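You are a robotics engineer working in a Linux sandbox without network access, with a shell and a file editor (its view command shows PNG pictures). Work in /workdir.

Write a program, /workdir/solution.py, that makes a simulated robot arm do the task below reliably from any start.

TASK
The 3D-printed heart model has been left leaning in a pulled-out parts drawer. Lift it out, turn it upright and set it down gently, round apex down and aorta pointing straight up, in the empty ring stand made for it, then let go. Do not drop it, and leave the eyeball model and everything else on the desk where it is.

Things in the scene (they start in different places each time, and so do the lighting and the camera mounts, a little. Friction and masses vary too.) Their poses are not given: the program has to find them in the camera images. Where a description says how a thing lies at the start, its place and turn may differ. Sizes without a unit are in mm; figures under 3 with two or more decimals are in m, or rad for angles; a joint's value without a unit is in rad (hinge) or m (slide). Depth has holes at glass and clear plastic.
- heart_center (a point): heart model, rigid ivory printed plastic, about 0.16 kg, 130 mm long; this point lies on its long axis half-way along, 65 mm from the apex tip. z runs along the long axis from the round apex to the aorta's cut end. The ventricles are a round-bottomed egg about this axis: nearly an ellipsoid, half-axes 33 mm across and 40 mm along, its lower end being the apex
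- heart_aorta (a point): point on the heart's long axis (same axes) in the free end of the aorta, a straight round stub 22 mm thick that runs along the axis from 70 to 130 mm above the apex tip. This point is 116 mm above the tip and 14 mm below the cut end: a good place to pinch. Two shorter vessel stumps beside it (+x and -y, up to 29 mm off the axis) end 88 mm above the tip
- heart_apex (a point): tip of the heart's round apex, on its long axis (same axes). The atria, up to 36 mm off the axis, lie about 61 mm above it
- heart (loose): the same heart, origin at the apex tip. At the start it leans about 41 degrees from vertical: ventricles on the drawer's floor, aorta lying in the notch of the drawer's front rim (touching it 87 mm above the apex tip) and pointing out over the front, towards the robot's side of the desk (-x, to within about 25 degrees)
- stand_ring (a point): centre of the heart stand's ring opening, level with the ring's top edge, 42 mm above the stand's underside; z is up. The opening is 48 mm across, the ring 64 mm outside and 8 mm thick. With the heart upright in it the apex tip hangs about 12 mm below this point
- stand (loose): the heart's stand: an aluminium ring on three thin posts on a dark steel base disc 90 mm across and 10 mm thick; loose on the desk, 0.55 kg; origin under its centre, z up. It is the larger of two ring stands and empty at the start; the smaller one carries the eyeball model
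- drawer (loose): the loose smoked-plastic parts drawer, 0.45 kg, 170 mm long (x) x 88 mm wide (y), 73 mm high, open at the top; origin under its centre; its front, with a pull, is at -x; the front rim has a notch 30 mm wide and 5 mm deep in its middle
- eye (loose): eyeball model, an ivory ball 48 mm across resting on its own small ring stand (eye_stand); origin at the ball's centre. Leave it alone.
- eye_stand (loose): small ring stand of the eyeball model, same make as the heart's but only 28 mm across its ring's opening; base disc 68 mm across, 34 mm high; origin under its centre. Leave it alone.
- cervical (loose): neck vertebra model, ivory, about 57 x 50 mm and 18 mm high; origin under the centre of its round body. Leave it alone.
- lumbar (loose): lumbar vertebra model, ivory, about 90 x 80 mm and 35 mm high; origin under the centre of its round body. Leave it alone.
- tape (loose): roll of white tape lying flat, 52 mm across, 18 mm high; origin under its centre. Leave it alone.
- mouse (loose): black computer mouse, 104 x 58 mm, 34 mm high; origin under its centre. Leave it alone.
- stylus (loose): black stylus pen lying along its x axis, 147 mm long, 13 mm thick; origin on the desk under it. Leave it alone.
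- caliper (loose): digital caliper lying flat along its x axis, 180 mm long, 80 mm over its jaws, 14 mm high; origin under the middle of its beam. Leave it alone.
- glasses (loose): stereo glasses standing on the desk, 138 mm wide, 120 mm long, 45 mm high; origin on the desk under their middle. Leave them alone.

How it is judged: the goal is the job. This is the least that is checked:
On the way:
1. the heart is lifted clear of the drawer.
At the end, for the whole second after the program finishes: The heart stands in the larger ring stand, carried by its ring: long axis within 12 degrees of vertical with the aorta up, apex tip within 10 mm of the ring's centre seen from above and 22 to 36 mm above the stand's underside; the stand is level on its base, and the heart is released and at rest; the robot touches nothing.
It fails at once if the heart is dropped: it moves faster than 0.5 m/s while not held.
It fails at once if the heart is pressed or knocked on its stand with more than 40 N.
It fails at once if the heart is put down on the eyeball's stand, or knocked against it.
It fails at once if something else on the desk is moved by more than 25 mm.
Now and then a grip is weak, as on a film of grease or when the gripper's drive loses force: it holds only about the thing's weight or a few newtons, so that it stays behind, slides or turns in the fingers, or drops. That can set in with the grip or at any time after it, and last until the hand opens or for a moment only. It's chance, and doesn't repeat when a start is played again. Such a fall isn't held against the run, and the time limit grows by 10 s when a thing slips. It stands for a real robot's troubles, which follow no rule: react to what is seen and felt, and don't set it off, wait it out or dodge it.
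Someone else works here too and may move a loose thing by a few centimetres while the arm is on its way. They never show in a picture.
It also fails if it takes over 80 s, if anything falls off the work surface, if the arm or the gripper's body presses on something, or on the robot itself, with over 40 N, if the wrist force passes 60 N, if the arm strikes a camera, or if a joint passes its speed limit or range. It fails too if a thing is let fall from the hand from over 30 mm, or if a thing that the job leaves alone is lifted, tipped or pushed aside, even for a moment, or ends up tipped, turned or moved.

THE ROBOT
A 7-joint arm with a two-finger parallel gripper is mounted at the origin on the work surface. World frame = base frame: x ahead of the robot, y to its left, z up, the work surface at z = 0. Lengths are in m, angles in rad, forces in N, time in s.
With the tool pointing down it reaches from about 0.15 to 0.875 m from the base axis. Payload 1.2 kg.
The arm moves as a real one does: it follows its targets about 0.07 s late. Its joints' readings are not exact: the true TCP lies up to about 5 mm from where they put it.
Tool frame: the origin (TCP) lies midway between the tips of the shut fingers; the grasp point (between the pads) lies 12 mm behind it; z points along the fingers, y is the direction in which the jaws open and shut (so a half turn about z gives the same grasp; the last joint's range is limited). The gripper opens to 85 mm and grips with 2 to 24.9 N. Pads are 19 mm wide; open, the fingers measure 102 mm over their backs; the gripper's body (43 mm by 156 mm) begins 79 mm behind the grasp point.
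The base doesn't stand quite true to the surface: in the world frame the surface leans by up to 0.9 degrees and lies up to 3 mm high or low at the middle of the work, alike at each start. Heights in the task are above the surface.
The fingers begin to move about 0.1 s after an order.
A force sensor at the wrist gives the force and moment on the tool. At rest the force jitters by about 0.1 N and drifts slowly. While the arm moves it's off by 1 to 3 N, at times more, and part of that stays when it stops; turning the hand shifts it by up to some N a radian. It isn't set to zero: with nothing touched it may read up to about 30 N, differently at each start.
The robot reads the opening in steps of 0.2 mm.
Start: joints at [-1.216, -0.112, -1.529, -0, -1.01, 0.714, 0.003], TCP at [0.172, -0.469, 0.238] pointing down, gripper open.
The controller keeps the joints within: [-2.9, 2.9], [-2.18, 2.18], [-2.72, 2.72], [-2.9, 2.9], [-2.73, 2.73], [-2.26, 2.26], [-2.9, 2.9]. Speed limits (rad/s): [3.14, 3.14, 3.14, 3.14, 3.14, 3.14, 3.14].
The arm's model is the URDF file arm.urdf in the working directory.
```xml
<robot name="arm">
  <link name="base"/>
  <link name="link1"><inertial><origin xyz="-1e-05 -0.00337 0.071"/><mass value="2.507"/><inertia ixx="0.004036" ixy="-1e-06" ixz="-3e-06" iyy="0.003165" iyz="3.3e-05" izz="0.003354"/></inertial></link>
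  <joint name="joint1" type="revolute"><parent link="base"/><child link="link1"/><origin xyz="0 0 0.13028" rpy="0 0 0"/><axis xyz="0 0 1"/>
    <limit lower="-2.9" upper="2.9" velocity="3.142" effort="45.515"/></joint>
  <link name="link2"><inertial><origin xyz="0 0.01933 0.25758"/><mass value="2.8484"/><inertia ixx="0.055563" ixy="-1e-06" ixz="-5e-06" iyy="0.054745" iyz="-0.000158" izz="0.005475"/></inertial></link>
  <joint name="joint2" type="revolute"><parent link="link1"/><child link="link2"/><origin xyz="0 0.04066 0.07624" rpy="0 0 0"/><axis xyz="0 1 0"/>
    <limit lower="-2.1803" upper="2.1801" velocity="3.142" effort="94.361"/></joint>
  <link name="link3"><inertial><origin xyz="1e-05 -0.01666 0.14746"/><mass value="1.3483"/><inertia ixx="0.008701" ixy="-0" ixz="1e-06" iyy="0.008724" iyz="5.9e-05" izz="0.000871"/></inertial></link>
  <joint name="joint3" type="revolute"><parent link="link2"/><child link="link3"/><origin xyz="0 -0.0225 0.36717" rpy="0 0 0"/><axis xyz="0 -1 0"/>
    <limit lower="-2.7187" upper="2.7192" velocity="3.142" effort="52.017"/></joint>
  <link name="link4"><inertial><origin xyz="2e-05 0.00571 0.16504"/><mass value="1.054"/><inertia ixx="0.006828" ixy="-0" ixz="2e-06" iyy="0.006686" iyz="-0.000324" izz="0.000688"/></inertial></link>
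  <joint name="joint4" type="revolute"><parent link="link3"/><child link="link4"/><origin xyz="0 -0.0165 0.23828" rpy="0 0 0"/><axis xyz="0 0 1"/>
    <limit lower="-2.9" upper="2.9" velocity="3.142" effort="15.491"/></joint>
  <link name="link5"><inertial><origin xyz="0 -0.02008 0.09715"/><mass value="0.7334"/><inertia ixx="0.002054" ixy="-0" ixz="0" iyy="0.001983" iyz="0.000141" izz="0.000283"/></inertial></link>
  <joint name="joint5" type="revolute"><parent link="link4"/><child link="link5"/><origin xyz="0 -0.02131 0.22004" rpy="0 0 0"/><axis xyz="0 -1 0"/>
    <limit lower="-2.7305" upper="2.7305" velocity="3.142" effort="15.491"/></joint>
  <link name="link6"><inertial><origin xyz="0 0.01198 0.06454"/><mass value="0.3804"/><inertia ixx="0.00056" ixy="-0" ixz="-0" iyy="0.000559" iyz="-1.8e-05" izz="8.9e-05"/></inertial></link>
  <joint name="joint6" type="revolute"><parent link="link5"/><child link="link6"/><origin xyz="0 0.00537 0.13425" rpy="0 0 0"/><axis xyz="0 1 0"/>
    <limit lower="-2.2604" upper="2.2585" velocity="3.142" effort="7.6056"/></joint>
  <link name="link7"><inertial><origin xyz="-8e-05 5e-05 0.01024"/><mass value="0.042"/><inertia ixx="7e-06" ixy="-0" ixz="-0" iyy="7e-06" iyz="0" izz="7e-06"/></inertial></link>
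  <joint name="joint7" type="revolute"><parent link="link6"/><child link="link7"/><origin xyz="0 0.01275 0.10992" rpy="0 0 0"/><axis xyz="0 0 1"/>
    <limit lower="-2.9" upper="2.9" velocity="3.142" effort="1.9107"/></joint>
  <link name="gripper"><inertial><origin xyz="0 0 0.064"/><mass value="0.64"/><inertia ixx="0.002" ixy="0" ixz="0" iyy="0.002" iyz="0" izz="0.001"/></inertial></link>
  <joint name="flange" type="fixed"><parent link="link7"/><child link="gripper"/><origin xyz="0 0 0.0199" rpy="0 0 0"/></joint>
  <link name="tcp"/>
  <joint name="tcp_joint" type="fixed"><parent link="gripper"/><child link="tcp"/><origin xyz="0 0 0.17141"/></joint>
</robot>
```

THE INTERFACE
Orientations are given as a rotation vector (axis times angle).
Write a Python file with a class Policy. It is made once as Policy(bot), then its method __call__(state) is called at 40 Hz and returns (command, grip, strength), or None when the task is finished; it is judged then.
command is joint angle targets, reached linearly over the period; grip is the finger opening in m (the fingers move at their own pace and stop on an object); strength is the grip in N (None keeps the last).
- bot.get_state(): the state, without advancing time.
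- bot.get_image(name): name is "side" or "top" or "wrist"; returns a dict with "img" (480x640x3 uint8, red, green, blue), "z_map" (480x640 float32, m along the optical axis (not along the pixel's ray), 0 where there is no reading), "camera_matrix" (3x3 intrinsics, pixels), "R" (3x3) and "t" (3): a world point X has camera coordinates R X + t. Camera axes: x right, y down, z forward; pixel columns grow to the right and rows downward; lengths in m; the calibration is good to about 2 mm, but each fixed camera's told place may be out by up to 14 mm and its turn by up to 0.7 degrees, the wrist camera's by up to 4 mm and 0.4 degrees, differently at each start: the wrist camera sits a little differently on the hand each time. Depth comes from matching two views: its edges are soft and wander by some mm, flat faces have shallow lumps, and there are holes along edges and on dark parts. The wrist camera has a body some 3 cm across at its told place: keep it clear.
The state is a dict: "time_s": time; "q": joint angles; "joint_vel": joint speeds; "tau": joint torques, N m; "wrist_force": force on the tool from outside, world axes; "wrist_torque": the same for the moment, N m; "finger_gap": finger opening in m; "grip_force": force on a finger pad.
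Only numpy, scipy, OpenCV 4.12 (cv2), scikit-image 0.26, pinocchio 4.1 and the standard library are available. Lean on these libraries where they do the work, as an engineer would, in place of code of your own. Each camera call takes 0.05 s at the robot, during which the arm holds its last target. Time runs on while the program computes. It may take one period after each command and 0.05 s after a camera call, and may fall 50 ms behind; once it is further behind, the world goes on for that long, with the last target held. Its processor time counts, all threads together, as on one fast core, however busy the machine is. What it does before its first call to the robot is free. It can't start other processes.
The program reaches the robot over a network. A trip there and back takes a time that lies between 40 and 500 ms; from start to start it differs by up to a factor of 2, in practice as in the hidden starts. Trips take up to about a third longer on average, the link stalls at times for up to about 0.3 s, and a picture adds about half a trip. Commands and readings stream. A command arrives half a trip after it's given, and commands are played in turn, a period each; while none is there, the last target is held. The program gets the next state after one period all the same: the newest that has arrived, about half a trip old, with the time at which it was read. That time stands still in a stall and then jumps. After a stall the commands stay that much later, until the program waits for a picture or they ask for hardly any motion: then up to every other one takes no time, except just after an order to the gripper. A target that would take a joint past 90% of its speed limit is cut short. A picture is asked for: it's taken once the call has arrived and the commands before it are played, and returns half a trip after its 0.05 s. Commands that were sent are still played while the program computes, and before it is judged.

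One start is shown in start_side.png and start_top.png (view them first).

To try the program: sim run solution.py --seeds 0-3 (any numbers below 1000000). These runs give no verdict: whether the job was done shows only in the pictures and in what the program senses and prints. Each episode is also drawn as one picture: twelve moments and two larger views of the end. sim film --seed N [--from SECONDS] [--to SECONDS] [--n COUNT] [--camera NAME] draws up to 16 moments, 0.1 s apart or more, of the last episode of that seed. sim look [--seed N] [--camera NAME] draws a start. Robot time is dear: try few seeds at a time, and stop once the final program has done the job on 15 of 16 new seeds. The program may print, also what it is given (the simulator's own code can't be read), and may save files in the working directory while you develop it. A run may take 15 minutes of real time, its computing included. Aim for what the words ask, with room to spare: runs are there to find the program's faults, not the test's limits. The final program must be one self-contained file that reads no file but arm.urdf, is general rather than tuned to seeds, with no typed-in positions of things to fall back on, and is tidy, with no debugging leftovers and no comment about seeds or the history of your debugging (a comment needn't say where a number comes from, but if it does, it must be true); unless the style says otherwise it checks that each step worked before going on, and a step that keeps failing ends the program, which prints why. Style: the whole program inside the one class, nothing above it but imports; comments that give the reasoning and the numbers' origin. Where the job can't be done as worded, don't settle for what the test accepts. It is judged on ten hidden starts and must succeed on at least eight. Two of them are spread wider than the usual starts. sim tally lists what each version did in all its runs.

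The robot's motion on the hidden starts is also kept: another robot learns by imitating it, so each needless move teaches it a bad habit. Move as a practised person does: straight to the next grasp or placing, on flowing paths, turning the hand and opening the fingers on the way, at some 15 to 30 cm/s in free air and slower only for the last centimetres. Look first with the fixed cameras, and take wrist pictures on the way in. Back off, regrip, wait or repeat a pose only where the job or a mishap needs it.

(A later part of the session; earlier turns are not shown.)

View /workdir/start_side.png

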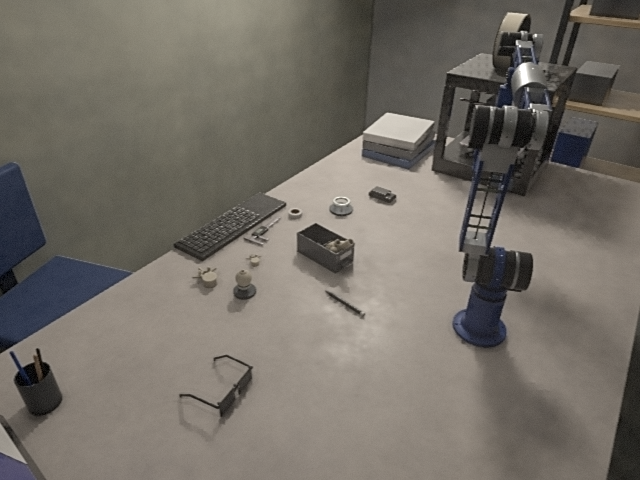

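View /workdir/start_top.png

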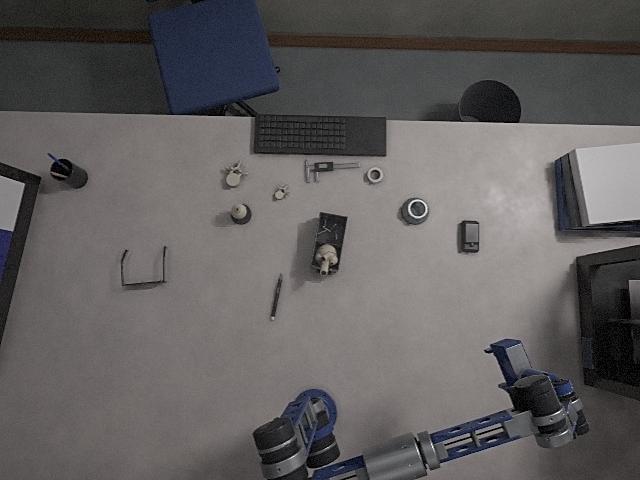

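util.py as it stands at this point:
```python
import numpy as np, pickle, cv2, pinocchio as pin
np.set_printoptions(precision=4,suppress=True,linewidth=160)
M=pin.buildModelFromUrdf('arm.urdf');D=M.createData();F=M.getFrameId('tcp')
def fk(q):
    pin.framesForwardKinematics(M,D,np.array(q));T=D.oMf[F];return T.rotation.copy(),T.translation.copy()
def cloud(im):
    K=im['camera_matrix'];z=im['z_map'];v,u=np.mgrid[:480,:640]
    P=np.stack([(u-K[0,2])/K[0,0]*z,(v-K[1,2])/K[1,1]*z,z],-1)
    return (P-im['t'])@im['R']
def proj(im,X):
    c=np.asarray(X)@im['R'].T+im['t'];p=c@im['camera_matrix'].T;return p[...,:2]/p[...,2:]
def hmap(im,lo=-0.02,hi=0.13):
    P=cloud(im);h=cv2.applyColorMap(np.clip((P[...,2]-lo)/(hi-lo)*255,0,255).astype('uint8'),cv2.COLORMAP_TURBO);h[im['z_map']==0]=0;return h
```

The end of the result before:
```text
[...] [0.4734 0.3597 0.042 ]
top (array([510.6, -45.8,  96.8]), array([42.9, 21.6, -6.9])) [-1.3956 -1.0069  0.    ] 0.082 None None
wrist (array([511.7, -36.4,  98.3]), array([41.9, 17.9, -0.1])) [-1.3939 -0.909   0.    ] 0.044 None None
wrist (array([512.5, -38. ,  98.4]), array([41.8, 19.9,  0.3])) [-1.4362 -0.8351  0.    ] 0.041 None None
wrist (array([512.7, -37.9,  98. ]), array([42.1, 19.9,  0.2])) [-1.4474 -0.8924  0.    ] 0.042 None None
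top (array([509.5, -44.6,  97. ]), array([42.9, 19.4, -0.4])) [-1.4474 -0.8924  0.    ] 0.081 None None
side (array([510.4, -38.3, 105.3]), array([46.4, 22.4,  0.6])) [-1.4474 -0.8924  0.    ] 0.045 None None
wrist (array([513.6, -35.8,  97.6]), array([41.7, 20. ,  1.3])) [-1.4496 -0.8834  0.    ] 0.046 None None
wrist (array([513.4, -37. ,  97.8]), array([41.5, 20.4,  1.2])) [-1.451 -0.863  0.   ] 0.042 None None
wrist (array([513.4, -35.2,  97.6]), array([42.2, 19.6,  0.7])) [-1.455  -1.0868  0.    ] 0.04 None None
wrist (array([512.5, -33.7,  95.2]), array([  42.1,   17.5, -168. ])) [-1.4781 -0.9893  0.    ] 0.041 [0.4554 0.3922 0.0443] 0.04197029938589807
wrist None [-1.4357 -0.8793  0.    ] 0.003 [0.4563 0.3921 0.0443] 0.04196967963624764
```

```bash
cd /workdir; cat > devtail.py <<'E'

import pickle,os
Base=Policy
class Policy(Base):
    def __init__(s,bot):
        s.log=[];s.ims=[];s.ev=[]
        class B:
            def get_state(_): return bot.get_state()
            def get_image(_,n):
                im=bot.get_image(n);s.ims.append(dict(im,name=n,st=bot.get_state(),qc=s.q.copy(),k=len(s.log)));return im
        Base.__init__(s,B())
    def find_held_heart(s,v,h):
        r=Base.find_held_heart(s,v,h)
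        print('t %.1f held: was'%s.state['time_s'],(s.apply(h,np.array([0,0,.114]))*1e3).round(1),h[:3,2].round(3),'now',(s.apply(r,np.array([0,0,.114]))*1e3).round(1),r[:3,2].round(3));return r
    def find_ring_close_by(s,v):
        r=Base.find_ring_close_by(s,v);print('t %.1f ring'%s.state['time_s'],None if r is None else (r*1e3).round(1));return r
    def __call__(s,st):
        r=None
        try: r=Base.__call__(s,st)
        finally:
            s.log.append((st,s.q.copy(),s.opening,s.strength))
            if r is None:
                z=s.log[0][0]['wrist_force'];name='data/run_%d.pkl'%(abs(z[0]*1000)%1e5);print(name)
                pickle.dump((s.ims,s.log),open(name,'wb'))
        return r
E
cat > go.sh <<'E'
cat solution.py devtail.py $2 > dev.py; sim run dev.py --seeds $1
E
sh go.sh 0-2
```

```text
seed 0: ran (11.64 s, 0.07 s of it while the program computed)
  peaks (forces smoothed over 0.04 s; joint_speed as a share of its limit): {'wrist_N': 6.44, 'joint_speed': 0.48}
  printed:
    t 6.7 held: was [ -0.   0. -12.] [ 0.342  0.    -0.94 ] now [ -0.4   0.3 -12.2] [ 0.339  0.006 -0.941]
    t 6.7 ring [ 501.7 -360.5   42.5]
    t 10.2 ring [ 502.3 -359.3   42.4]
    Heart: 0.5 deg from upright, apex 1.1 mm aside, -0.6 mm above its seat.
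    Done: the heart stands upright in its ring.
    data/run_6860.pkl
seed 1: ran (12.3 s, 0.07 s of it while the program computed)
  peaks (forces smoothed over 0.04 s; joint_speed as a share of its limit): {'wrist_N': 5.75, 'joint_speed': 0.49}
  printed:
    t 7.9 held: was [ -0.   0. -12.] [ 0.342  0.    -0.94 ] now [ -0.   -0.1 -11.5] [ 0.34   0.005 -0.94 ]
    t 7.9 ring [610.4 364.4  41.8]
    Mishap at 10.7 s: the arm cannot follow the way there.
    Mishap at 10.7 s: the arm cannot follow the way there.
    Mishap at 10.7 s: the arm cannot follow the way there.
    Mishap at 10.7 s: the arm cannot follow the way there.
    Mishap at 10.7 s: the arm cannot follow the way there.
    Stopped: the heart is not in its ring after 5 tries.
    data/run_1950.pkl
seed 2: ran (11.39 s, 0.07 s of it while the program computed)
  peaks (forces smoothed over 0.04 s; joint_speed as a share of its limit): {'wrist_N': 6.53, 'joint_speed': 0.36}; upsets: ['stand was moved 19 mm at 3.4 s']
  printed:
    t 6.4 held: was [ -0.   0. -12.] [ 0.342  0.    -0.94 ] now [ -0.    0.1 -12.1] [ 0.342  0.003 -0.94 ]
    t 6.4 ring [ 489.8 -101.8   40.8]
    t 10.0 ring [ 492.6 -107.4   40.4]
    Heart: 1.3 deg from upright, apex 6.5 mm aside, +0.0 mm above its seat.
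    Done: the heart stands upright in its ring.
    data/run_513.pkl
seed 0 drawn, picture: /workdir/pics/film_12_0.png
seed 1 drawn, picture: /workdir/pics/film_12_1.png
seed 2 drawn, picture: /workdir/pics/film_12_2.png
3 run
```

```bash
cd /workdir; cat > v6.py <<'E'
from util import *
import sys
ims,log=pickle.load(open(sys.argv[1],'rb'))
w=[i for i in ims if i['name']=='wrist'][-6:]
cv2.imwrite('a.png',np.vstack([np.hstack([i['img'][...,::-1] for i in w]),np.hstack([hmap(i) for i in w])]))
t0,t1=float(sys.argv[2]),float(sys.argv[3])
for st,qc,o,s in log[::int(sys.argv[4])]:
    if t0<=st['time_s']<=t1:print('%.2f'%st['time_s'],(fk(qc)[1]*1e3).round(1),(fk(st['q'])[1]*1e3).round(1),(st['wrist_force']-log[0][0]['wrist_force']).round(1),'%.3f %.4f %.1f'%(o,st['finger_gap'],st['grip_force']),qc.round(2))
E
python v6.py data/run_1950.pkl 3.5 13 3; cp a.png b.png;  python v6.py data/run_513.pkl 6.4 13 2
```

View /workdir/a.png

View /workdir/pics/film_12_2.png

```text
3.84 [532.2 127.5 127.8] [530.2 129.  128.1] [-0.2  1.  -0.3] 0.056 0.0561 0.0 [ 0.3  -0.36 -2.06 -0.11 -0.6   0.43  0.27]
3.93 [536.6 123.9 126.9] [530.6 128.6 128.1] [-0.4  1.  -0.3] 0.056 0.0561 0.0 [ 0.29 -0.34 -2.05 -0.1  -0.6   0.43  0.25]
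4.01 [545.8 116.5 124.8] [530.8 128.3 128. ] [-0.3  1.2 -0.2] 0.056 0.0561 0.0 [ 0.26 -0.31 -2.02 -0.08 -0.61  0.43  0.21]
4.08 [557.2 108.7 118.7] [530.9 128.2 128. ] [-0.1  1.  -0.2] 0.056 0.0561 0.0 [ 0.23 -0.26 -1.99 -0.06 -0.61  0.43  0.16]
4.16 [564.8 105.9 108.2] [531.1 128.1 127.8] [-0.1  0.8  0.3] 0.056 0.0561 0.0 [ 0.22 -0.23 -1.98 -0.05 -0.59  0.42  0.14]
4.22 [568.5 106.   99.7] [532.1 126.8 126.8] [-0.1  0.4 -0.6] 0.056 0.0561 0.0 [ 0.22 -0.21 -1.98 -0.05 -0.58  0.41  0.14]
4.31 [570.8 106.2  93.8] [537.7 122.3 125.2] [ 0.8  0.7 -0.5] 0.056 0.0561 0.0 [ 0.22 -0.2  -1.98 -0.05 -0.57  0.41  0.14]
4.38 [572.5 106.4  89.5] [547.8 115.7 123.8] [0.8 0.4 2.7] 0.056 0.0561 0.0 [ 0.22 -0.19 -1.99 -0.05 -0.57  0.4   0.14]
4.46 [573.7 106.5  86.5] [562.  105.6 117.6] [0.8 1.3 1.4] 0.056 0.0561 0.0 [ 0.22 -0.18 -1.99 -0.05 -0.56  0.4   0.14]
4.53 [574.3 106.5  85.1] [567.3 100.2 106.2] [ 1.9 -0.7  0.1] 0.056 0.0561 0.0 [ 0.22 -0.18 -1.99 -0.05 -0.56  0.4   0.14]
4.61 [574.4 106.6  84.6] [570.4 103.3  99.1] [ 1.1 -0.   0.6] 0.056 0.0561 0.0 [ 0.22 -0.18 -1.99 -0.05 -0.56  0.4   0.14]
4.68 [574.4 106.6  84.6] [574.1 105.2  95.5] [ 0.9  0.3 -0.1] 0.000 0.0561 0.0 [ 0.22 -0.18 -1.99 -0.05 -0.56  0.4   0.14]
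4.76 [574.4 106.6  84.6] [574.7 106.3  91.1] [0.6 0.  0.2] 0.000 0.0561 0.0 [ 0.22 -0.18 -1.99 -0.05 -0.56  0.4   0.14]
4.83 [574.4 106.6  84.6] [575.  107.1  88.1] [ 0.4  1.1 -0.3] 0.000 0.0561 0.0 [ 0.22 -0.18 -1.99 -0.05 -0.56  0.4   0.14]
4.91 [574.4 106.6  84.6] [575.1 107.3  86.2] [-0.   0.4  0.1] 0.000 0.0561 0.0 [ 0.22 -0.18 -1.99 -0.05 -0.56  0.4   0.14]
4.97 [574.4 106.6  84.6] [575.  107.1  85.6] [0.  0.1 0.3] 0.000 0.0561 0.0 [ 0.22 -0.18 -1.99 -0.05 -0.56  0.4   0.14]
5.05 [574.4 106.6  84.6] [574.9 107.1  85.5] [-0.1  0.5  0.3] 0.000 0.0561 0.0 [ 0.22 -0.18 -1.99 -0.05 -0.56  0.4   0.14]
5.12 [574.4 106.6  84.6] [574.8 107.1  85.3] [0.3 0.5 0.5] 0.000 0.0515 0.0 [ 0.22 -0.18 -1.99 -0.05 -0.56  0.4   0.14]
5.21 [574.4 106.6  84.6] [574.7 107.1  85.1] [0.3 0.6 0.5] 0.000 0.0408 0.0 [ 0.22 -0.18 -1.99 -0.05 -0.56  0.4   0.14]
5.28 [574.4 106.6  84.6] [574.6 107.1  85. ] [0.1 0.8 0.2] 0.000 0.0313 0.0 [ 0.22 -0.18 -1.99 -0.05 -0.56  0.4   0.14]
5.35 [574.4 106.6  84.6] [574.5 107.   84.9] [0.1 0.2 0.2] 0.000 0.0227 0.0 [ 0.22 -0.18 -1.99 -0.05 -0.56  0.4   0.14]
5.43 [574.4 106.6  84.7] [574.5 107.1  84.9] [0.2 0.5 0.5] 0.000 0.0215 24.0 [ 0.22 -0.18 -1.99 -0.05 -0.56  0.4   0.14]
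5.50 [574.4 106.6  85.7] [574.5 107.1  84.9] [0.  0.4 0.6] 0.000 0.0215 24.0 [ 0.22 -0.18 -1.99 -0.05 -0.56  0.4   0.14]
5.58 [574.4 106.6  88.4] [574.5 107.1  84.9] [-0.1  0.4  0.6] 0.000 0.0215 24.0 [ 0.22 -0.18 -1.98 -0.05 -0.57  0.4   0.14]
5.65 [574.4 106.6  93. ] [574.5 107.1  84.9] [-0.4  0.5  0.8] 0.000 0.0215 24.0 [ 0.22 -0.19 -1.98 -0.05 -0.57  0.4   0.14]
5.73 [574.4 106.6  99.7] [574.5 107.1  84.9] [-0.4  0.6  1.3] 0.000 0.0215 24.0 [ 0.22 -0.19 -1.97 -0.05 -0.58  0.41  0.14]
5.81 [574.4 106.6 109.4] [574.5 107.1  84.9] [-0.6  0.6  1.2] 0.000 0.0215 24.0 [ 0.22 -0.2  -1.95 -0.05 -0.59  0.42  0.14]
5.88 [574.4 106.6 123.4] [574.4 107.   84.8] [0.1 1.  0.9] 0.000 0.0215 24.0 [ 0.22 -0.21 -1.93 -0.05 -0.61  0.43  0.14]
5.96 [574.5 106.5 141.3] [573.3 106.6  85.3] [ 1.   0.9 -1.3] 0.000 0.0215 24.0 [ 0.22 -0.22 -1.9  -0.05 -0.63  0.45  0.13]
6.02 [574.9 108.4 162. ] [570.9 105.9  87.3] [ 0.3  1.4 -1.6] 0.000 0.0215 24.0 [ 0.22 -0.21 -1.85 -0.05 -0.67  0.47  0.13]
6.10 [574.9 117.6 181.8] [570.2 105.6  94.5] [-0.1  1.2 -1.7] 0.000 0.0215 24.0 [ 0.24 -0.19 -1.79 -0.05 -0.71  0.5   0.15]
6.18 [574.4 135.2 194.5] [571.  105.7 107.6] [ 0.2  1.  -1.4] 0.000 0.0215 24.0 [ 0.27 -0.15 -1.71 -0.05 -0.75  0.53  0.18]
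6.24 [574.  155.9 199.4] [571.9 105.9 120.2] [-0.4  2.2 -0.4] 0.000 0.0215 24.0 [ 0.3  -0.09 -1.64 -0.05 -0.79  0.56  0.21]
6.33 [574.  177.  201.5] [572.5 106.2 141.7] [-1.3  0.1 -3.2] 0.000 0.0215 24.0 [ 0.33 -0.02 -1.55 -0.05 -0.83  0.59  0.24]
6.41 [574.5 198.1 203.6] [573.5 106.7 166.4] [0.2 2.  0.5] 0.000 0.0215 24.0 [ 0.36  0.05 -1.46 -0.04 -0.88  0.62  0.26]
6.48 [575.2 219.2 205.5] [576.6 113.7 187.8] [ 0.1 -2.6 -1.5] 0.000 0.0215 24.0 [ 0.38  0.13 -1.36 -0.02 -0.92  0.65  0.28]
6.55 [576.1 240.1 207.3] [577.2 133.1 199.8] [-0.9  4.   1.9] 0.000 0.0215 24.0 [ 0.4   0.22 -1.25 -0.   -0.97  0.69  0.3 ]
6.62 [577.1 260.5 208.8] [576.2 155.2 204.4] [ 1.1  0.1 -1.7] 0.000 0.0215 24.0 [ 0.42  0.3  -1.14  0.02 -1.02  0.72  0.32]
6.71 [578.1 280.2 210. ] [575.  180.6 205.6] [-2.9 -3.6  1.8] 0.000 0.0215 24.0 [ 0.43  0.39 -1.03  0.04 -1.07  0.76  0.34]
6.78 [578.9 299.3 210.9] [575.5 200.2 207.1] [-1.5  1.4 -2.6] 0.000 0.0215 24.0 [ 0.44  0.47 -0.91  0.06 -1.12  0.79  0.36]
6.85 [579.4 318.  211.6] [576.9 221.1 209.1] [-0.   1.7 -2.8] 0.000 0.0215 24.0 [ 0.45  0.56 -0.8   0.08 -1.16  0.82  0.38]
6.92 [579.7 336.5 212.1] [578.3 242.2 210.8] [-2.6  1.7 -1.5] 0.000 0.0215 24.0 [ 0.47  0.64 -0.69  0.1  -1.2   0.85  0.41]
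7.00 [579.5 355.5 211.3] [580.  262.9 212.1] [-0.9  0.  -1.5] 0.000 0.0215 24.0 [ 0.48  0.72 -0.57  0.13 -1.24  0.88  0.44]
7.08 [578.9 374.5 206.7] [582.7 283.3 212.9] [1.  1.8 1. ] 0.000 0.0215 24.0 [ 0.49  0.8  -0.47  0.15 -1.27  0.9   0.47]
7.16 [578.7 385.  192.9] [583.2 304.2 213.6] [-1.2  3.8 -1.3] 0.000 0.0215 24.0 [ 0.5   0.84 -0.44  0.16 -1.28  0.9   0.48]
7.22 [579.1 385.  179.8] [584.6 320.7 213.4] [ 0.7  0.3 -4.8] 0.000 0.0215 24.0 [ 0.5   0.84 -0.47  0.16 -1.26  0.89  0.47]
7.31 [579.1 385.  173.6] [584.1 338.4 214.2] [-1.7 -1.2 -0.7] 0.000 0.0215 24.0 [ 0.5   0.83 -0.48  0.16 -1.25  0.89  0.47]
7.38 [579.1 385.1 172.3] [586.8 353.5 213.2] [-0.8  0.2 -0.6] 0.000 0.0215 24.0 [ 0.5   0.83 -0.49  0.16 -1.25  0.89  0.47]
7.45 [579.1 385.1 172.2] [588.  370.1 207.7] [1.7 0.9 2.5] 0.000 0.0215 24.0 [ 0.5   0.83 -0.49  0.16 -1.25  0.89  0.47]
8.00 [579.9 384.5 171.6] [581.  384.3 171.4] [ 0.1  0.8 -0.8] 0.000 0.0215 24.0 [ 0.5   0.83 -0.49  0.16 -1.25  0.89  0.47]
8.07 [583.4 381.8 168.8] [579.9 385.6 171.6] [-0.4  1.8 -1.4] 0.000 0.0215 24.0 [ 0.5   0.84 -0.48  0.16 -1.25  0.88  0.46]
8.15 [590.1 376.7 163.5] [578.4 387.4 171.8] [ 0.5  0.7 -1.1] 0.000 0.0215 24.0 [ 0.49  0.85 -0.48  0.16 -1.25  0.88  0.45]
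8.22 [597.8 370.8 156.9] [578.2 387.4 172. ] [ 0.1  0.9 -1.4] 0.000 0.0215 15.0 [ 0.47  0.86 -0.47  0.15 -1.25  0.88  0.44]
8.29 [603.2 366.6 150.2] [578.2 387.2 172.1] [-0.   0.9 -1.1] 0.000 0.0215 15.0 [ 0.47  0.87 -0.47  0.15 -1.24  0.88  0.43]
8.38 [605.7 364.8 144.7] [578.3 387.1 172.1] [-0.2  1.1 -0.6] 0.000 0.0215 15.0 [ 0.46  0.88 -0.47  0.15 -1.24  0.87  0.42]
8.44 [606.3 364.2 140.9] [579.7 385.5 170.8] [-0.7  1.  -1.2] 0.000 0.0215 15.0 [ 0.46  0.88 -0.48  0.15 -1.23  0.87  0.42]
8.52 [606.4 364.2 138.3] [587.  380.1 165.1] [-1.2  1.6 -1. ] 0.000 0.0215 15.0 [ 0.46  0.88 -0.49  0.15 -1.23  0.87  0.42]
8.60 [606.4 364.1 136.7] [598.2 369.5 156. ] [ 0.5  0.9 -3. ] 0.000 0.0217 15.0 [ 0.46  0.87 -0.49  0.15 -1.23  0.87  0.42]
8.68 [606.4 364.1 135.6] [605.5 361.6 148.7] [-0.3  0.2 -3.6] 0.000 0.0215 15.0 [ 0.46  0.87 -0.5   0.15 -1.22  0.87  0.42]
8.75 [606.4 364.1 135. ] [610.2 358.6 144.6] [ 1.6  0.2 -1.4] 0.000 0.0215 15.0 [ 0.46  0.87 -0.5   0.15 -1.22  0.86  0.42]
8.82 [606.4 364.1 134.5] [609.7 360.3 141.8] [ 0.4 -0.3 -1.2] 0.000 0.0215 15.0 [ 0.46  0.87 -0.5   0.15 -1.22  0.86  0.42]
8.90 [606.4 364.2 134.2] [608.7 361.9 138.7] [-0.1  0.1 -2.3] 0.000 0.0215 15.0 [ 0.46  0.87 -0.5   0.15 -1.22  0.86  0.42]
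8.97 [606.4 364.2 133.9] [607.5 363.3 136.7] [ 0.1  0.2 -1.7] 0.000 0.0215 15.0 [ 0.46  0.87 -0.5   0.15 -1.22  0.86  0.42]
9.04 [606.4 364.2 133.6] [606.3 365.  135.1] [ 0.7  0.3 -2. ] 0.000 0.0215 15.0 [ 0.46  0.87 -0.5   0.15 -1.22  0.86  0.42]
9.12 [606.4 364.2 133.3] [605.2 366.2 134.3] [0.  0.  0.6] 0.000 0.0217 15.0 [ 0.46  0.87 -0.5   0.15 -1.22  0.86  0.42]
9.20 [606.4 364.2 133. ] [605.9 365.5 133.6] [1.  0.5 0.2] 0.000 0.0217 15.0 [ 0.46  0.87 -0.5   0.15 -1.22  0.86  0.42]
9.28 [606.4 364.2 132.7] [606.6 364.2 132.8] [ 0.2  1.1 -1.4] 0.000 0.0215 15.0 [ 0.46  0.87 -0.51  0.15 -1.22  0.86  0.42]
9.34 [606.4 364.2 132.4] [607.2 363.2 132.3] [ 0.   0.9 -0.6] 0.000 0.0215 15.0 [ 0.46  0.87 -0.51  0.15 -1.22  0.86  0.42]
9.43 [606.4 364.2 132.1] [607.3 363.1 132.1] [ 0.3  1.2 -0.4] 0.000 0.0215 15.0 [ 0.46  0.87 -0.51  0.15 -1.22  0.86  0.42]
9.49 [606.4 364.2 131.8] [606.9 363.7 132. ] [ 0.9  0.5 -0.6] 0.000 0.0217 15.0 [ 0.46  0.87 -0.51  0.15 -1.22  0.86  0.42]
9.57 [606.4 364.2 131.5] [606.8 363.9 132.1] [0.9 0.8 0.2] 0.000 0.0217 15.0 [ 0.46  0.87 -0.51  0.15 -1.22  0.86  0.42]
9.65 [606.4 364.2 131.2] [606.9 363.7 132. ] [ 0.9  0.6 -0.1] 0.000 0.0215 15.0 [ 0.46  0.87 -0.51  0.15 -1.22  0.86  0.42]
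9.72 [606.4 364.2 130.9] [607.  363.5 132. ] [0.9 1.  0.2] 0.000 0.0215 15.0 [ 0.46  0.87 -0.51  0.15 -1.22  0.86  0.42]
9.80 [606.4 364.2 130.6] [607.  363.5 132. ] [0.5 0.7 0.9] 0.000 0.0215 15.0 [ 0.46  0.87 -0.51  0.15 -1.22  0.86  0.42]
9.87 [606.4 364.2 130.3] [606.9 363.6 132. ] [0.8 0.6 0.7] 0.000 0.0215 15.0 [ 0.46  0.87 -0.51  0.14 -1.22  0.86  0.42]
9.95 [606.4 364.2 130. ] [606.9 363.6 131.9] [0.5 0.8 1. ] 0.000 0.0215 15.0 [ 0.46  0.87 -0.51  0.14 -1.22  0.86  0.42]
10.03 [606.4 364.2 129.7] [606.9 363.6 131.9] [0.6 0.7 1.6] 0.000 0.0215 15.0 [ 0.46  0.87 -0.51  0.14 -1.22  0.86  0.42]
10.10 [606.4 364.2 129.4] [606.8 363.7 131.8] [0.9 0.6 2.1] 0.000 0.0215 15.0 [ 0.46  0.87 -0.51  0.14 -1.22  0.86  0.42]
10.17 [606.4 364.2 131.5] [606.8 363.7 131.8] [0.9 0.4 3.4] 0.000 0.0217 15.0 [ 0.46  0.87 -0.51  0.15 -1.22  0.86  0.42]
10.24 [606.4 364.2 131.8] [606.7 363.7 131.7] [1.2 0.2 4. ] 0.056 0.0217 15.0 [ 0.46  0.87 -0.51  0.15 -1.22  0.86  0.42]
10.32 [606.4 364.2 131.8] [606.7 363.8 131.7] [ 1.3 -0.1  4.8] 0.056 0.0217 15.0 [ 0.46  0.87 -0.51  0.15 -1.22  0.86  0.42]
10.40 [606.4 364.2 131.8] [606.7 363.8 131.6] [1.3 0.1 5.7] 0.056 0.0217 15.0 [ 0.46  0.87 -0.51  0.15 -1.22  0.86  0.42]
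10.47 [606.4 364.2 131.8] [606.7 363.8 131.6] [ 1.2 -0.1  5.6] 0.056 0.0217 15.0 [ 0.46  0.87 -0.51  0.15 -1.22  0.86  0.42]
10.55 [606.4 364.2 131.8] [606.6 363.8 131.7] [1.5 0.1 4.4] 0.056 0.0217 15.0 [ 0.46  0.87 -0.51  0.15 -1.22  0.86  0.42]
10.62 [606.4 364.2 131.8] [606.5 363.8 131.6] [1.3 0.7 0.8] 0.056 0.0222 0.1 [ 0.46  0.87 -0.51  0.15 -1.22  0.86  0.42]
10.70 [606.4 364.2 131.8] [605.5 363.9 131.4] [0.1 0.3 0.3] 0.056 0.0296 0.0 [ 0.46  0.87 -0.51  0.15 -1.22  0.86  0.42]
6.42 [467.  -76.5 171.9] [467.9 -76.2 172.6] [ 0.3 -0.4 -1.5] 0.000 0.0215 24.0 [-0.24  0.15 -1.41  0.1  -1.12  0.79  0.29]
6.47 [467.9 -77.7 170.8] [467.8 -75.8 172.5] [-0.   0.1 -1.1] 0.000 0.0215 24.0 [-0.25  0.15 -1.41  0.1  -1.12  0.79  0.29]
6.53 [469.9 -80.1 168.4] [467.8 -75.5 172.4] [-0.  -0.6 -1.6] 0.000 0.0215 24.0 [-0.25  0.16 -1.41  0.1  -1.12  0.79  0.29]
6.57 [472.9 -83.8 164.8] [467.8 -75.3 172.4] [ 0.  -0.1 -1.5] 0.000 0.0215 24.0 [-0.25  0.17 -1.4   0.1  -1.12  0.79  0.28]
6.62 [476.7 -88.3 160.3] [467.7 -75.1 172.3] [-0.3 -0.5 -1.2] 0.000 0.0215 15.0 [-0.26  0.18 -1.4   0.09 -1.11  0.79  0.27]
6.67 [480.4 -92.7 155.4] [467.7 -75.2 172.3] [-0.2 -0.  -1.5] 0.000 0.0215 15.0 [-0.26  0.19 -1.39  0.09 -1.11  0.78  0.27]
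6.72 [483.1 -96.1 150.5] [467.6 -75.7 171.8] [ 0.9  0.4 -1.7] 0.000 0.0215 15.0 [-0.27  0.21 -1.39  0.09 -1.1   0.78  0.26]
6.78 [484.8 -98.1 146.3] [467.5 -76.8 169.5] [ 0.4  0.9 -1.3] 0.000 0.0215 15.0 [-0.27  0.21 -1.39  0.09 -1.1   0.78  0.26]
6.83 [485.7 -99.2 142.8] [468.6 -78.5 166.3] [ 0.6  0.5 -0.3] 0.000 0.0215 15.0 [-0.27  0.22 -1.39  0.09 -1.1   0.77  0.26]
6.88 [486.  -99.6 140.2] [472.1 -81.4 162.5] [0.7 0.8 1.6] 0.000 0.0215 15.0 [-0.27  0.22 -1.39  0.09 -1.09  0.77  0.26]
6.92 [486.2 -99.8 138.1] [476.8 -86.9 157.6] [ 1.2 -0.3  1.1] 0.000 0.0215 15.0 [-0.27  0.22 -1.4   0.09 -1.09  0.77  0.26]
6.97 [486.2 -99.8 136.6] [480.2 -92.9 152.5] [-0.2 -1.1 -1.9] 0.000 0.0215 15.0 [-0.27  0.22 -1.4   0.09 -1.09  0.77  0.26]
7.02 [486.2 -99.8 135.5] [481.7 -98.  148.4] [ 1.2 -0.7 -1.7] 0.000 0.0215 15.0 [-0.27  0.22 -1.4   0.09 -1.09  0.77  0.26]
7.08 [486.2 -99.8 134.7] [ 482.9 -103.   143.6] [ 0.3 -1.4 -2.2] 0.000 0.0215 15.0 [-0.27  0.22 -1.4   0.09 -1.09  0.77  0.25]
7.12 [486.2 -99.8 134.1] [ 484.  -103.7  141.5] [ 1.4  0.4 -1.1] 0.000 0.0215 15.0 [-0.27  0.22 -1.4   0.09 -1.09  0.77  0.25]
7.17 [486.2 -99.8 133.6] [ 485.8 -103.2  140.2] [ 0.8  0.1 -1.1] 0.000 0.0215 15.0 [-0.27  0.22 -1.4   0.09 -1.08  0.77  0.25]
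7.22 [486.2 -99.8 133.3] [ 487.4 -102.7  139.1] [ 0.1 -0.1 -1.1] 0.000 0.0215 15.0 [-0.27  0.22 -1.41  0.09 -1.08  0.77  0.25]
7.27 [486.2 -99.8 133. ] [ 487.5 -102.2  138.2] [-0.1 -0.6 -0.3] 0.000 0.0215 15.0 [-0.27  0.22 -1.41  0.09 -1.08  0.77  0.25]
7.32 [486.2 -99.8 132.8] [ 487.3 -101.6  137.1] [-1.1 -0.4 -1.4] 0.000 0.0215 15.0 [-0.27  0.22 -1.41  0.09 -1.08  0.77  0.25]
7.36 [486.2 -99.8 132.6] [ 487.3 -101.2  136.3] [-0.2  0.5 -1.1] 0.000 0.0215 15.0 [-0.27  0.22 -1.41  0.09 -1.08  0.77  0.25]
7.42 [486.2 -99.8 132.4] [ 487.1 -100.7  135.3] [ 0.4 -0.3 -1.4] 0.000 0.0215 15.0 [-0.27  0.22 -1.41  0.09 -1.08  0.77  0.25]
7.47 [486.2 -99.8 132.2] [ 486.9 -100.4  134.6] [ 0.1 -0.1 -1.3] 0.000 0.0215 15.0 [-0.27  0.22 -1.41  0.09 -1.08  0.77  0.25]
7.52 [486.2 -99.8 132. ] [ 486.8 -100.2  134.1] [ 0.3  0.  -1.6] 0.000 0.0215 15.0 [-0.27  0.22 -1.41  0.09 -1.08  0.77  0.25]
7.57 [486.2 -99.8 131.8] [ 486.7 -100.   133.6] [-0.1 -0.1 -1. ] 0.000 0.0215 15.0 [-0.27  0.22 -1.41  0.09 -1.08  0.77  0.25]
7.62 [486.2 -99.8 131.6] [486.6 -99.9 133.3] [ 0.1 -0.5 -1. ] 0.000 0.0215 15.0 [-0.27  0.22 -1.41  0.09 -1.08  0.77  0.25]
7.67 [486.2 -99.8 131.4] [486.5 -99.8 132.9] [ 0.2 -0.5 -1.3] 0.000 0.0215 15.0 [-0.27  0.22 -1.41  0.09 -1.08  0.76  0.25]
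7.72 [486.2 -99.8 131.2] [486.4 -99.7 132.6] [ 0.  -0.5 -1.8] 0.000 0.0215 15.0 [-0.27  0.22 -1.41  0.09 -1.08  0.76  0.25]
7.78 [486.2 -99.7 131. ] [486.3 -99.7 132.3] [-0.   0.1 -1.6] 0.000 0.0215 15.0 [-0.27  0.22 -1.41  0.09 -1.08  0.76  0.25]
7.83 [486.2 -99.7 130.8] [486.3 -99.7 132.1] [-0.3 -0.2 -1.3] 0.000 0.0215 15.0 [-0.27  0.22 -1.41  0.09 -1.08  0.76  0.25]
7.88 [486.2 -99.7 130.6] [486.3 -99.7 131.8] [-0.2 -0.4 -1.4] 0.000 0.0215 15.0 [-0.27  0.22 -1.41  0.09 -1.08  0.76  0.25]
7.92 [486.2 -99.7 130.4] [486.3 -99.7 131.6] [-0.1 -0.2 -1.3] 0.000 0.0215 15.0 [-0.27  0.22 -1.41  0.09 -1.08  0.76  0.25]
7.97 [486.2 -99.7 130.2] [486.3 -99.7 131.4] [ 0.  -0.4 -0.9] 0.000 0.0215 15.0 [-0.27  0.22 -1.41  0.09 -1.08  0.76  0.25]
8.03 [486.1 -99.7 130. ] [486.4 -99.8 131.2] [ 0.3 -0.4 -0.8] 0.000 0.0215 15.0 [-0.27  0.22 -1.41  0.09 -1.08  0.76  0.25]
8.07 [486.1 -99.7 129.8] [486.5 -99.8 131.1] [ 0.2  0.1 -0.5] 0.000 0.0215 15.0 [-0.27  0.22 -1.41  0.09 -1.08  0.76  0.25]
8.12 [486.1 -99.7 129.6] [486.5 -99.9 130.9] [ 0.5  0.  -0.2] 0.000 0.0215 15.0 [-0.27  0.22 -1.41  0.09 -1.08  0.76  0.25]
8.17 [486.1 -99.7 129.4] [486.6 -99.9 130.8] [ 0.6 -0.7 -0.3] 0.000 0.0215 15.0 [-0.27  0.22 -1.41  0.09 -1.08  0.76  0.25]
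8.22 [486.1 -99.7 129.2] [ 486.5 -100.   130.7] [ 0.3 -0.4  0. ] 0.000 0.0215 15.0 [-0.27  0.22 -1.41  0.09 -1.08  0.76  0.25]
8.27 [486.1 -99.7 129. ] [ 486.6 -100.   130.6] [0.2 0.  0.4] 0.000 0.0215 15.0 [-0.27  0.23 -1.41  0.09 -1.08  0.76  0.25]
8.32 [486.1 -99.7 128.8] [ 486.6 -100.   130.6] [ 0.5 -0.2  0.9] 0.000 0.0215 15.0 [-0.27  0.23 -1.41  0.09 -1.08  0.76  0.25]
8.37 [486.1 -99.7 128.6] [ 486.6 -100.   130.5] [ 0.3 -0.2  1.5] 0.000 0.0215 15.0 [-0.27  0.23 -1.41  0.09 -1.08  0.76  0.25]
8.42 [486.2 -99.7 128.4] [ 486.5 -100.1  130.5] [ 0.7 -0.5  2. ] 0.000 0.0215 15.0 [-0.27  0.23 -1.41  0.09 -1.08  0.76  0.25]
8.47 [486.2 -99.7 128.2] [ 486.6 -100.1  130.4] [ 1.2 -0.7  2.8] 0.000 0.0215 15.0 [-0.27  0.23 -1.41  0.09 -1.08  0.76  0.25]
8.53 [486.2 -99.7 129.3] [ 486.5 -100.   130.4] [ 1.1 -0.6  3.5] 0.000 0.0215 15.0 [-0.27  0.22 -1.41  0.09 -1.08  0.76  0.25]
8.57 [486.2 -99.7 130.4] [ 486.6 -100.   130.3] [ 0.9 -0.8  4.1] 0.000 0.0215 15.0 [-0.27  0.22 -1.41  0.09 -1.08  0.76  0.25]
8.62 [486.2 -99.7 130.4] [486.6 -99.9 130.3] [ 0.8 -1.   5.4] 0.056 0.0215 15.0 [-0.27  0.22 -1.41  0.09 -1.08  0.76  0.25]
8.67 [486.2 -99.7 130.4] [486.6 -99.9 130.3] [ 0.8 -1.   6. ] 0.056 0.0215 15.0 [-0.27  0.22 -1.41  0.09 -1.08  0.76  0.25]
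8.72 [486.2 -99.7 130.4] [486.6 -99.9 130.3] [ 0.8 -1.   6.3] 0.056 0.0215 15.0 [-0.27  0.22 -1.41  0.09 -1.08  0.76  0.25]
8.78 [486.2 -99.7 130.4] [486.6 -99.9 130.2] [ 0.8 -1.1  6.5] 0.056 0.0215 15.0 [-0.27  0.22 -1.41  0.09 -1.08  0.76  0.25]
8.82 [486.2 -99.7 130.4] [486.5 -99.9 130.2] [ 1.1 -1.2  6.4] 0.056 0.0215 15.0 [-0.27  0.22 -1.41  0.09 -1.08  0.76  0.25]
8.86 [486.2 -99.7 130.4] [486.5 -99.8 130.2] [ 0.9 -1.   6.5] 0.056 0.0215 15.0 [-0.27  0.22 -1.41  0.09 -1.08  0.76  0.25]
8.92 [486.2 -99.7 130.4] [486.5 -99.9 130.1] [ 0.3 -0.4  1.2] 0.056 0.0220 0.0 [-0.27  0.22 -1.41  0.09 -1.08  0.76  0.25]
8.97 [486.2 -99.7 130.4] [485.7 -99.9 129.3] [-0.1 -0.1 -1. ] 0.056 0.0261 0.0 [-0.27  0.22 -1.41  0.09 -1.08  0.76  0.25]
9.02 [486.2 -99.7 130.4] [485.7 -99.9 129.3] [-0.3 -0.2  0.1] 0.056 0.0316 0.0 [-0.27  0.22 -1.41  0.09 -1.08  0.76  0.25]
9.07 [486.3 -99.8 130.9] [485.6 -99.8 129.2] [-0.3 -0.1 -0. ] 0.056 0.0389 0.0 [-0.27  0.22 -1.41  0.09 -1.08  0.76  0.25]
9.12 [ 486.9 -100.2  132.8] [485.6 -99.7 129.2] [0.1 0.1 0.3] 0.056 0.0442 0.0 [-0.27  0.23 -1.4   0.09 -1.08  0.77  0.25]
9.18 [ 488.2 -101.   137.1] [485.6 -99.7 129.2] [ 0.2 -0.2 -0.4] 0.056 0.0515 0.0 [-0.27  0.23 -1.39  0.09 -1.09  0.77  0.25]
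9.22 [ 490.5 -102.3  144.5] [485.6 -99.7 129.2] [ 0.  -0.2 -0.5] 0.056 0.0541 0.0 [-0.28  0.23 -1.37  0.09 -1.1   0.78  0.25]
9.27 [ 493.7 -104.2  154.5] [485.7 -99.7 129.2] [ 0.2 -0.3 -0.2] 0.056 0.0554 0.0 [-0.28  0.24 -1.34  0.09 -1.11  0.79  0.26]
9.32 [ 497.2 -106.2  165.7] [485.4 -99.6 129.2] [ 0.4 -0.3 -0.2] 0.056 0.0557 0.0 [-0.28  0.25 -1.31  0.09 -1.13  0.8   0.26]
9.37 [ 500.5 -108.1  176.1] [485.  -99.5 129.3] [ 0.1  0.2 -0.4] 0.056 0.0559 0.0 [-0.28  0.25 -1.28  0.09 -1.14  0.81  0.26]
9.43 [ 502.9 -109.5  183.8] [484.5 -99.4 131.3] [-0.2  0.5 -0.2] 0.056 0.0561 0.0 [-0.28  0.26 -1.26  0.09 -1.15  0.81  0.26]
9.47 [ 504.4 -110.4  188.6] [486.2 -99.9 136.2] [ 0.9  0.2 -1.1] 0.056 0.0561 0.0 [-0.28  0.26 -1.24  0.09 -1.16  0.82  0.26]
9.53 [ 505.1 -110.8  190.8] [ 489.  -100.9  144.3] [-0.6 -1.3 -2.4] 0.056 0.0561 0.0 [-0.28  0.27 -1.24  0.09 -1.16  0.82  0.26]
9.57 [ 505.3 -110.9  191.4] [ 492.1 -101.9  152.8] [ 2.2 -0.8 -1.2] 0.056 0.0561 0.0 [-0.28  0.27 -1.23  0.09 -1.16  0.82  0.26]
9.62 [ 505.3 -110.9  191.5] [ 496.4 -103.4  164.1] [-0.5 -1.1 -1. ] 0.056 0.0561 0.0 [-0.28  0.27 -1.23  0.09 -1.16  0.82  0.26]
```

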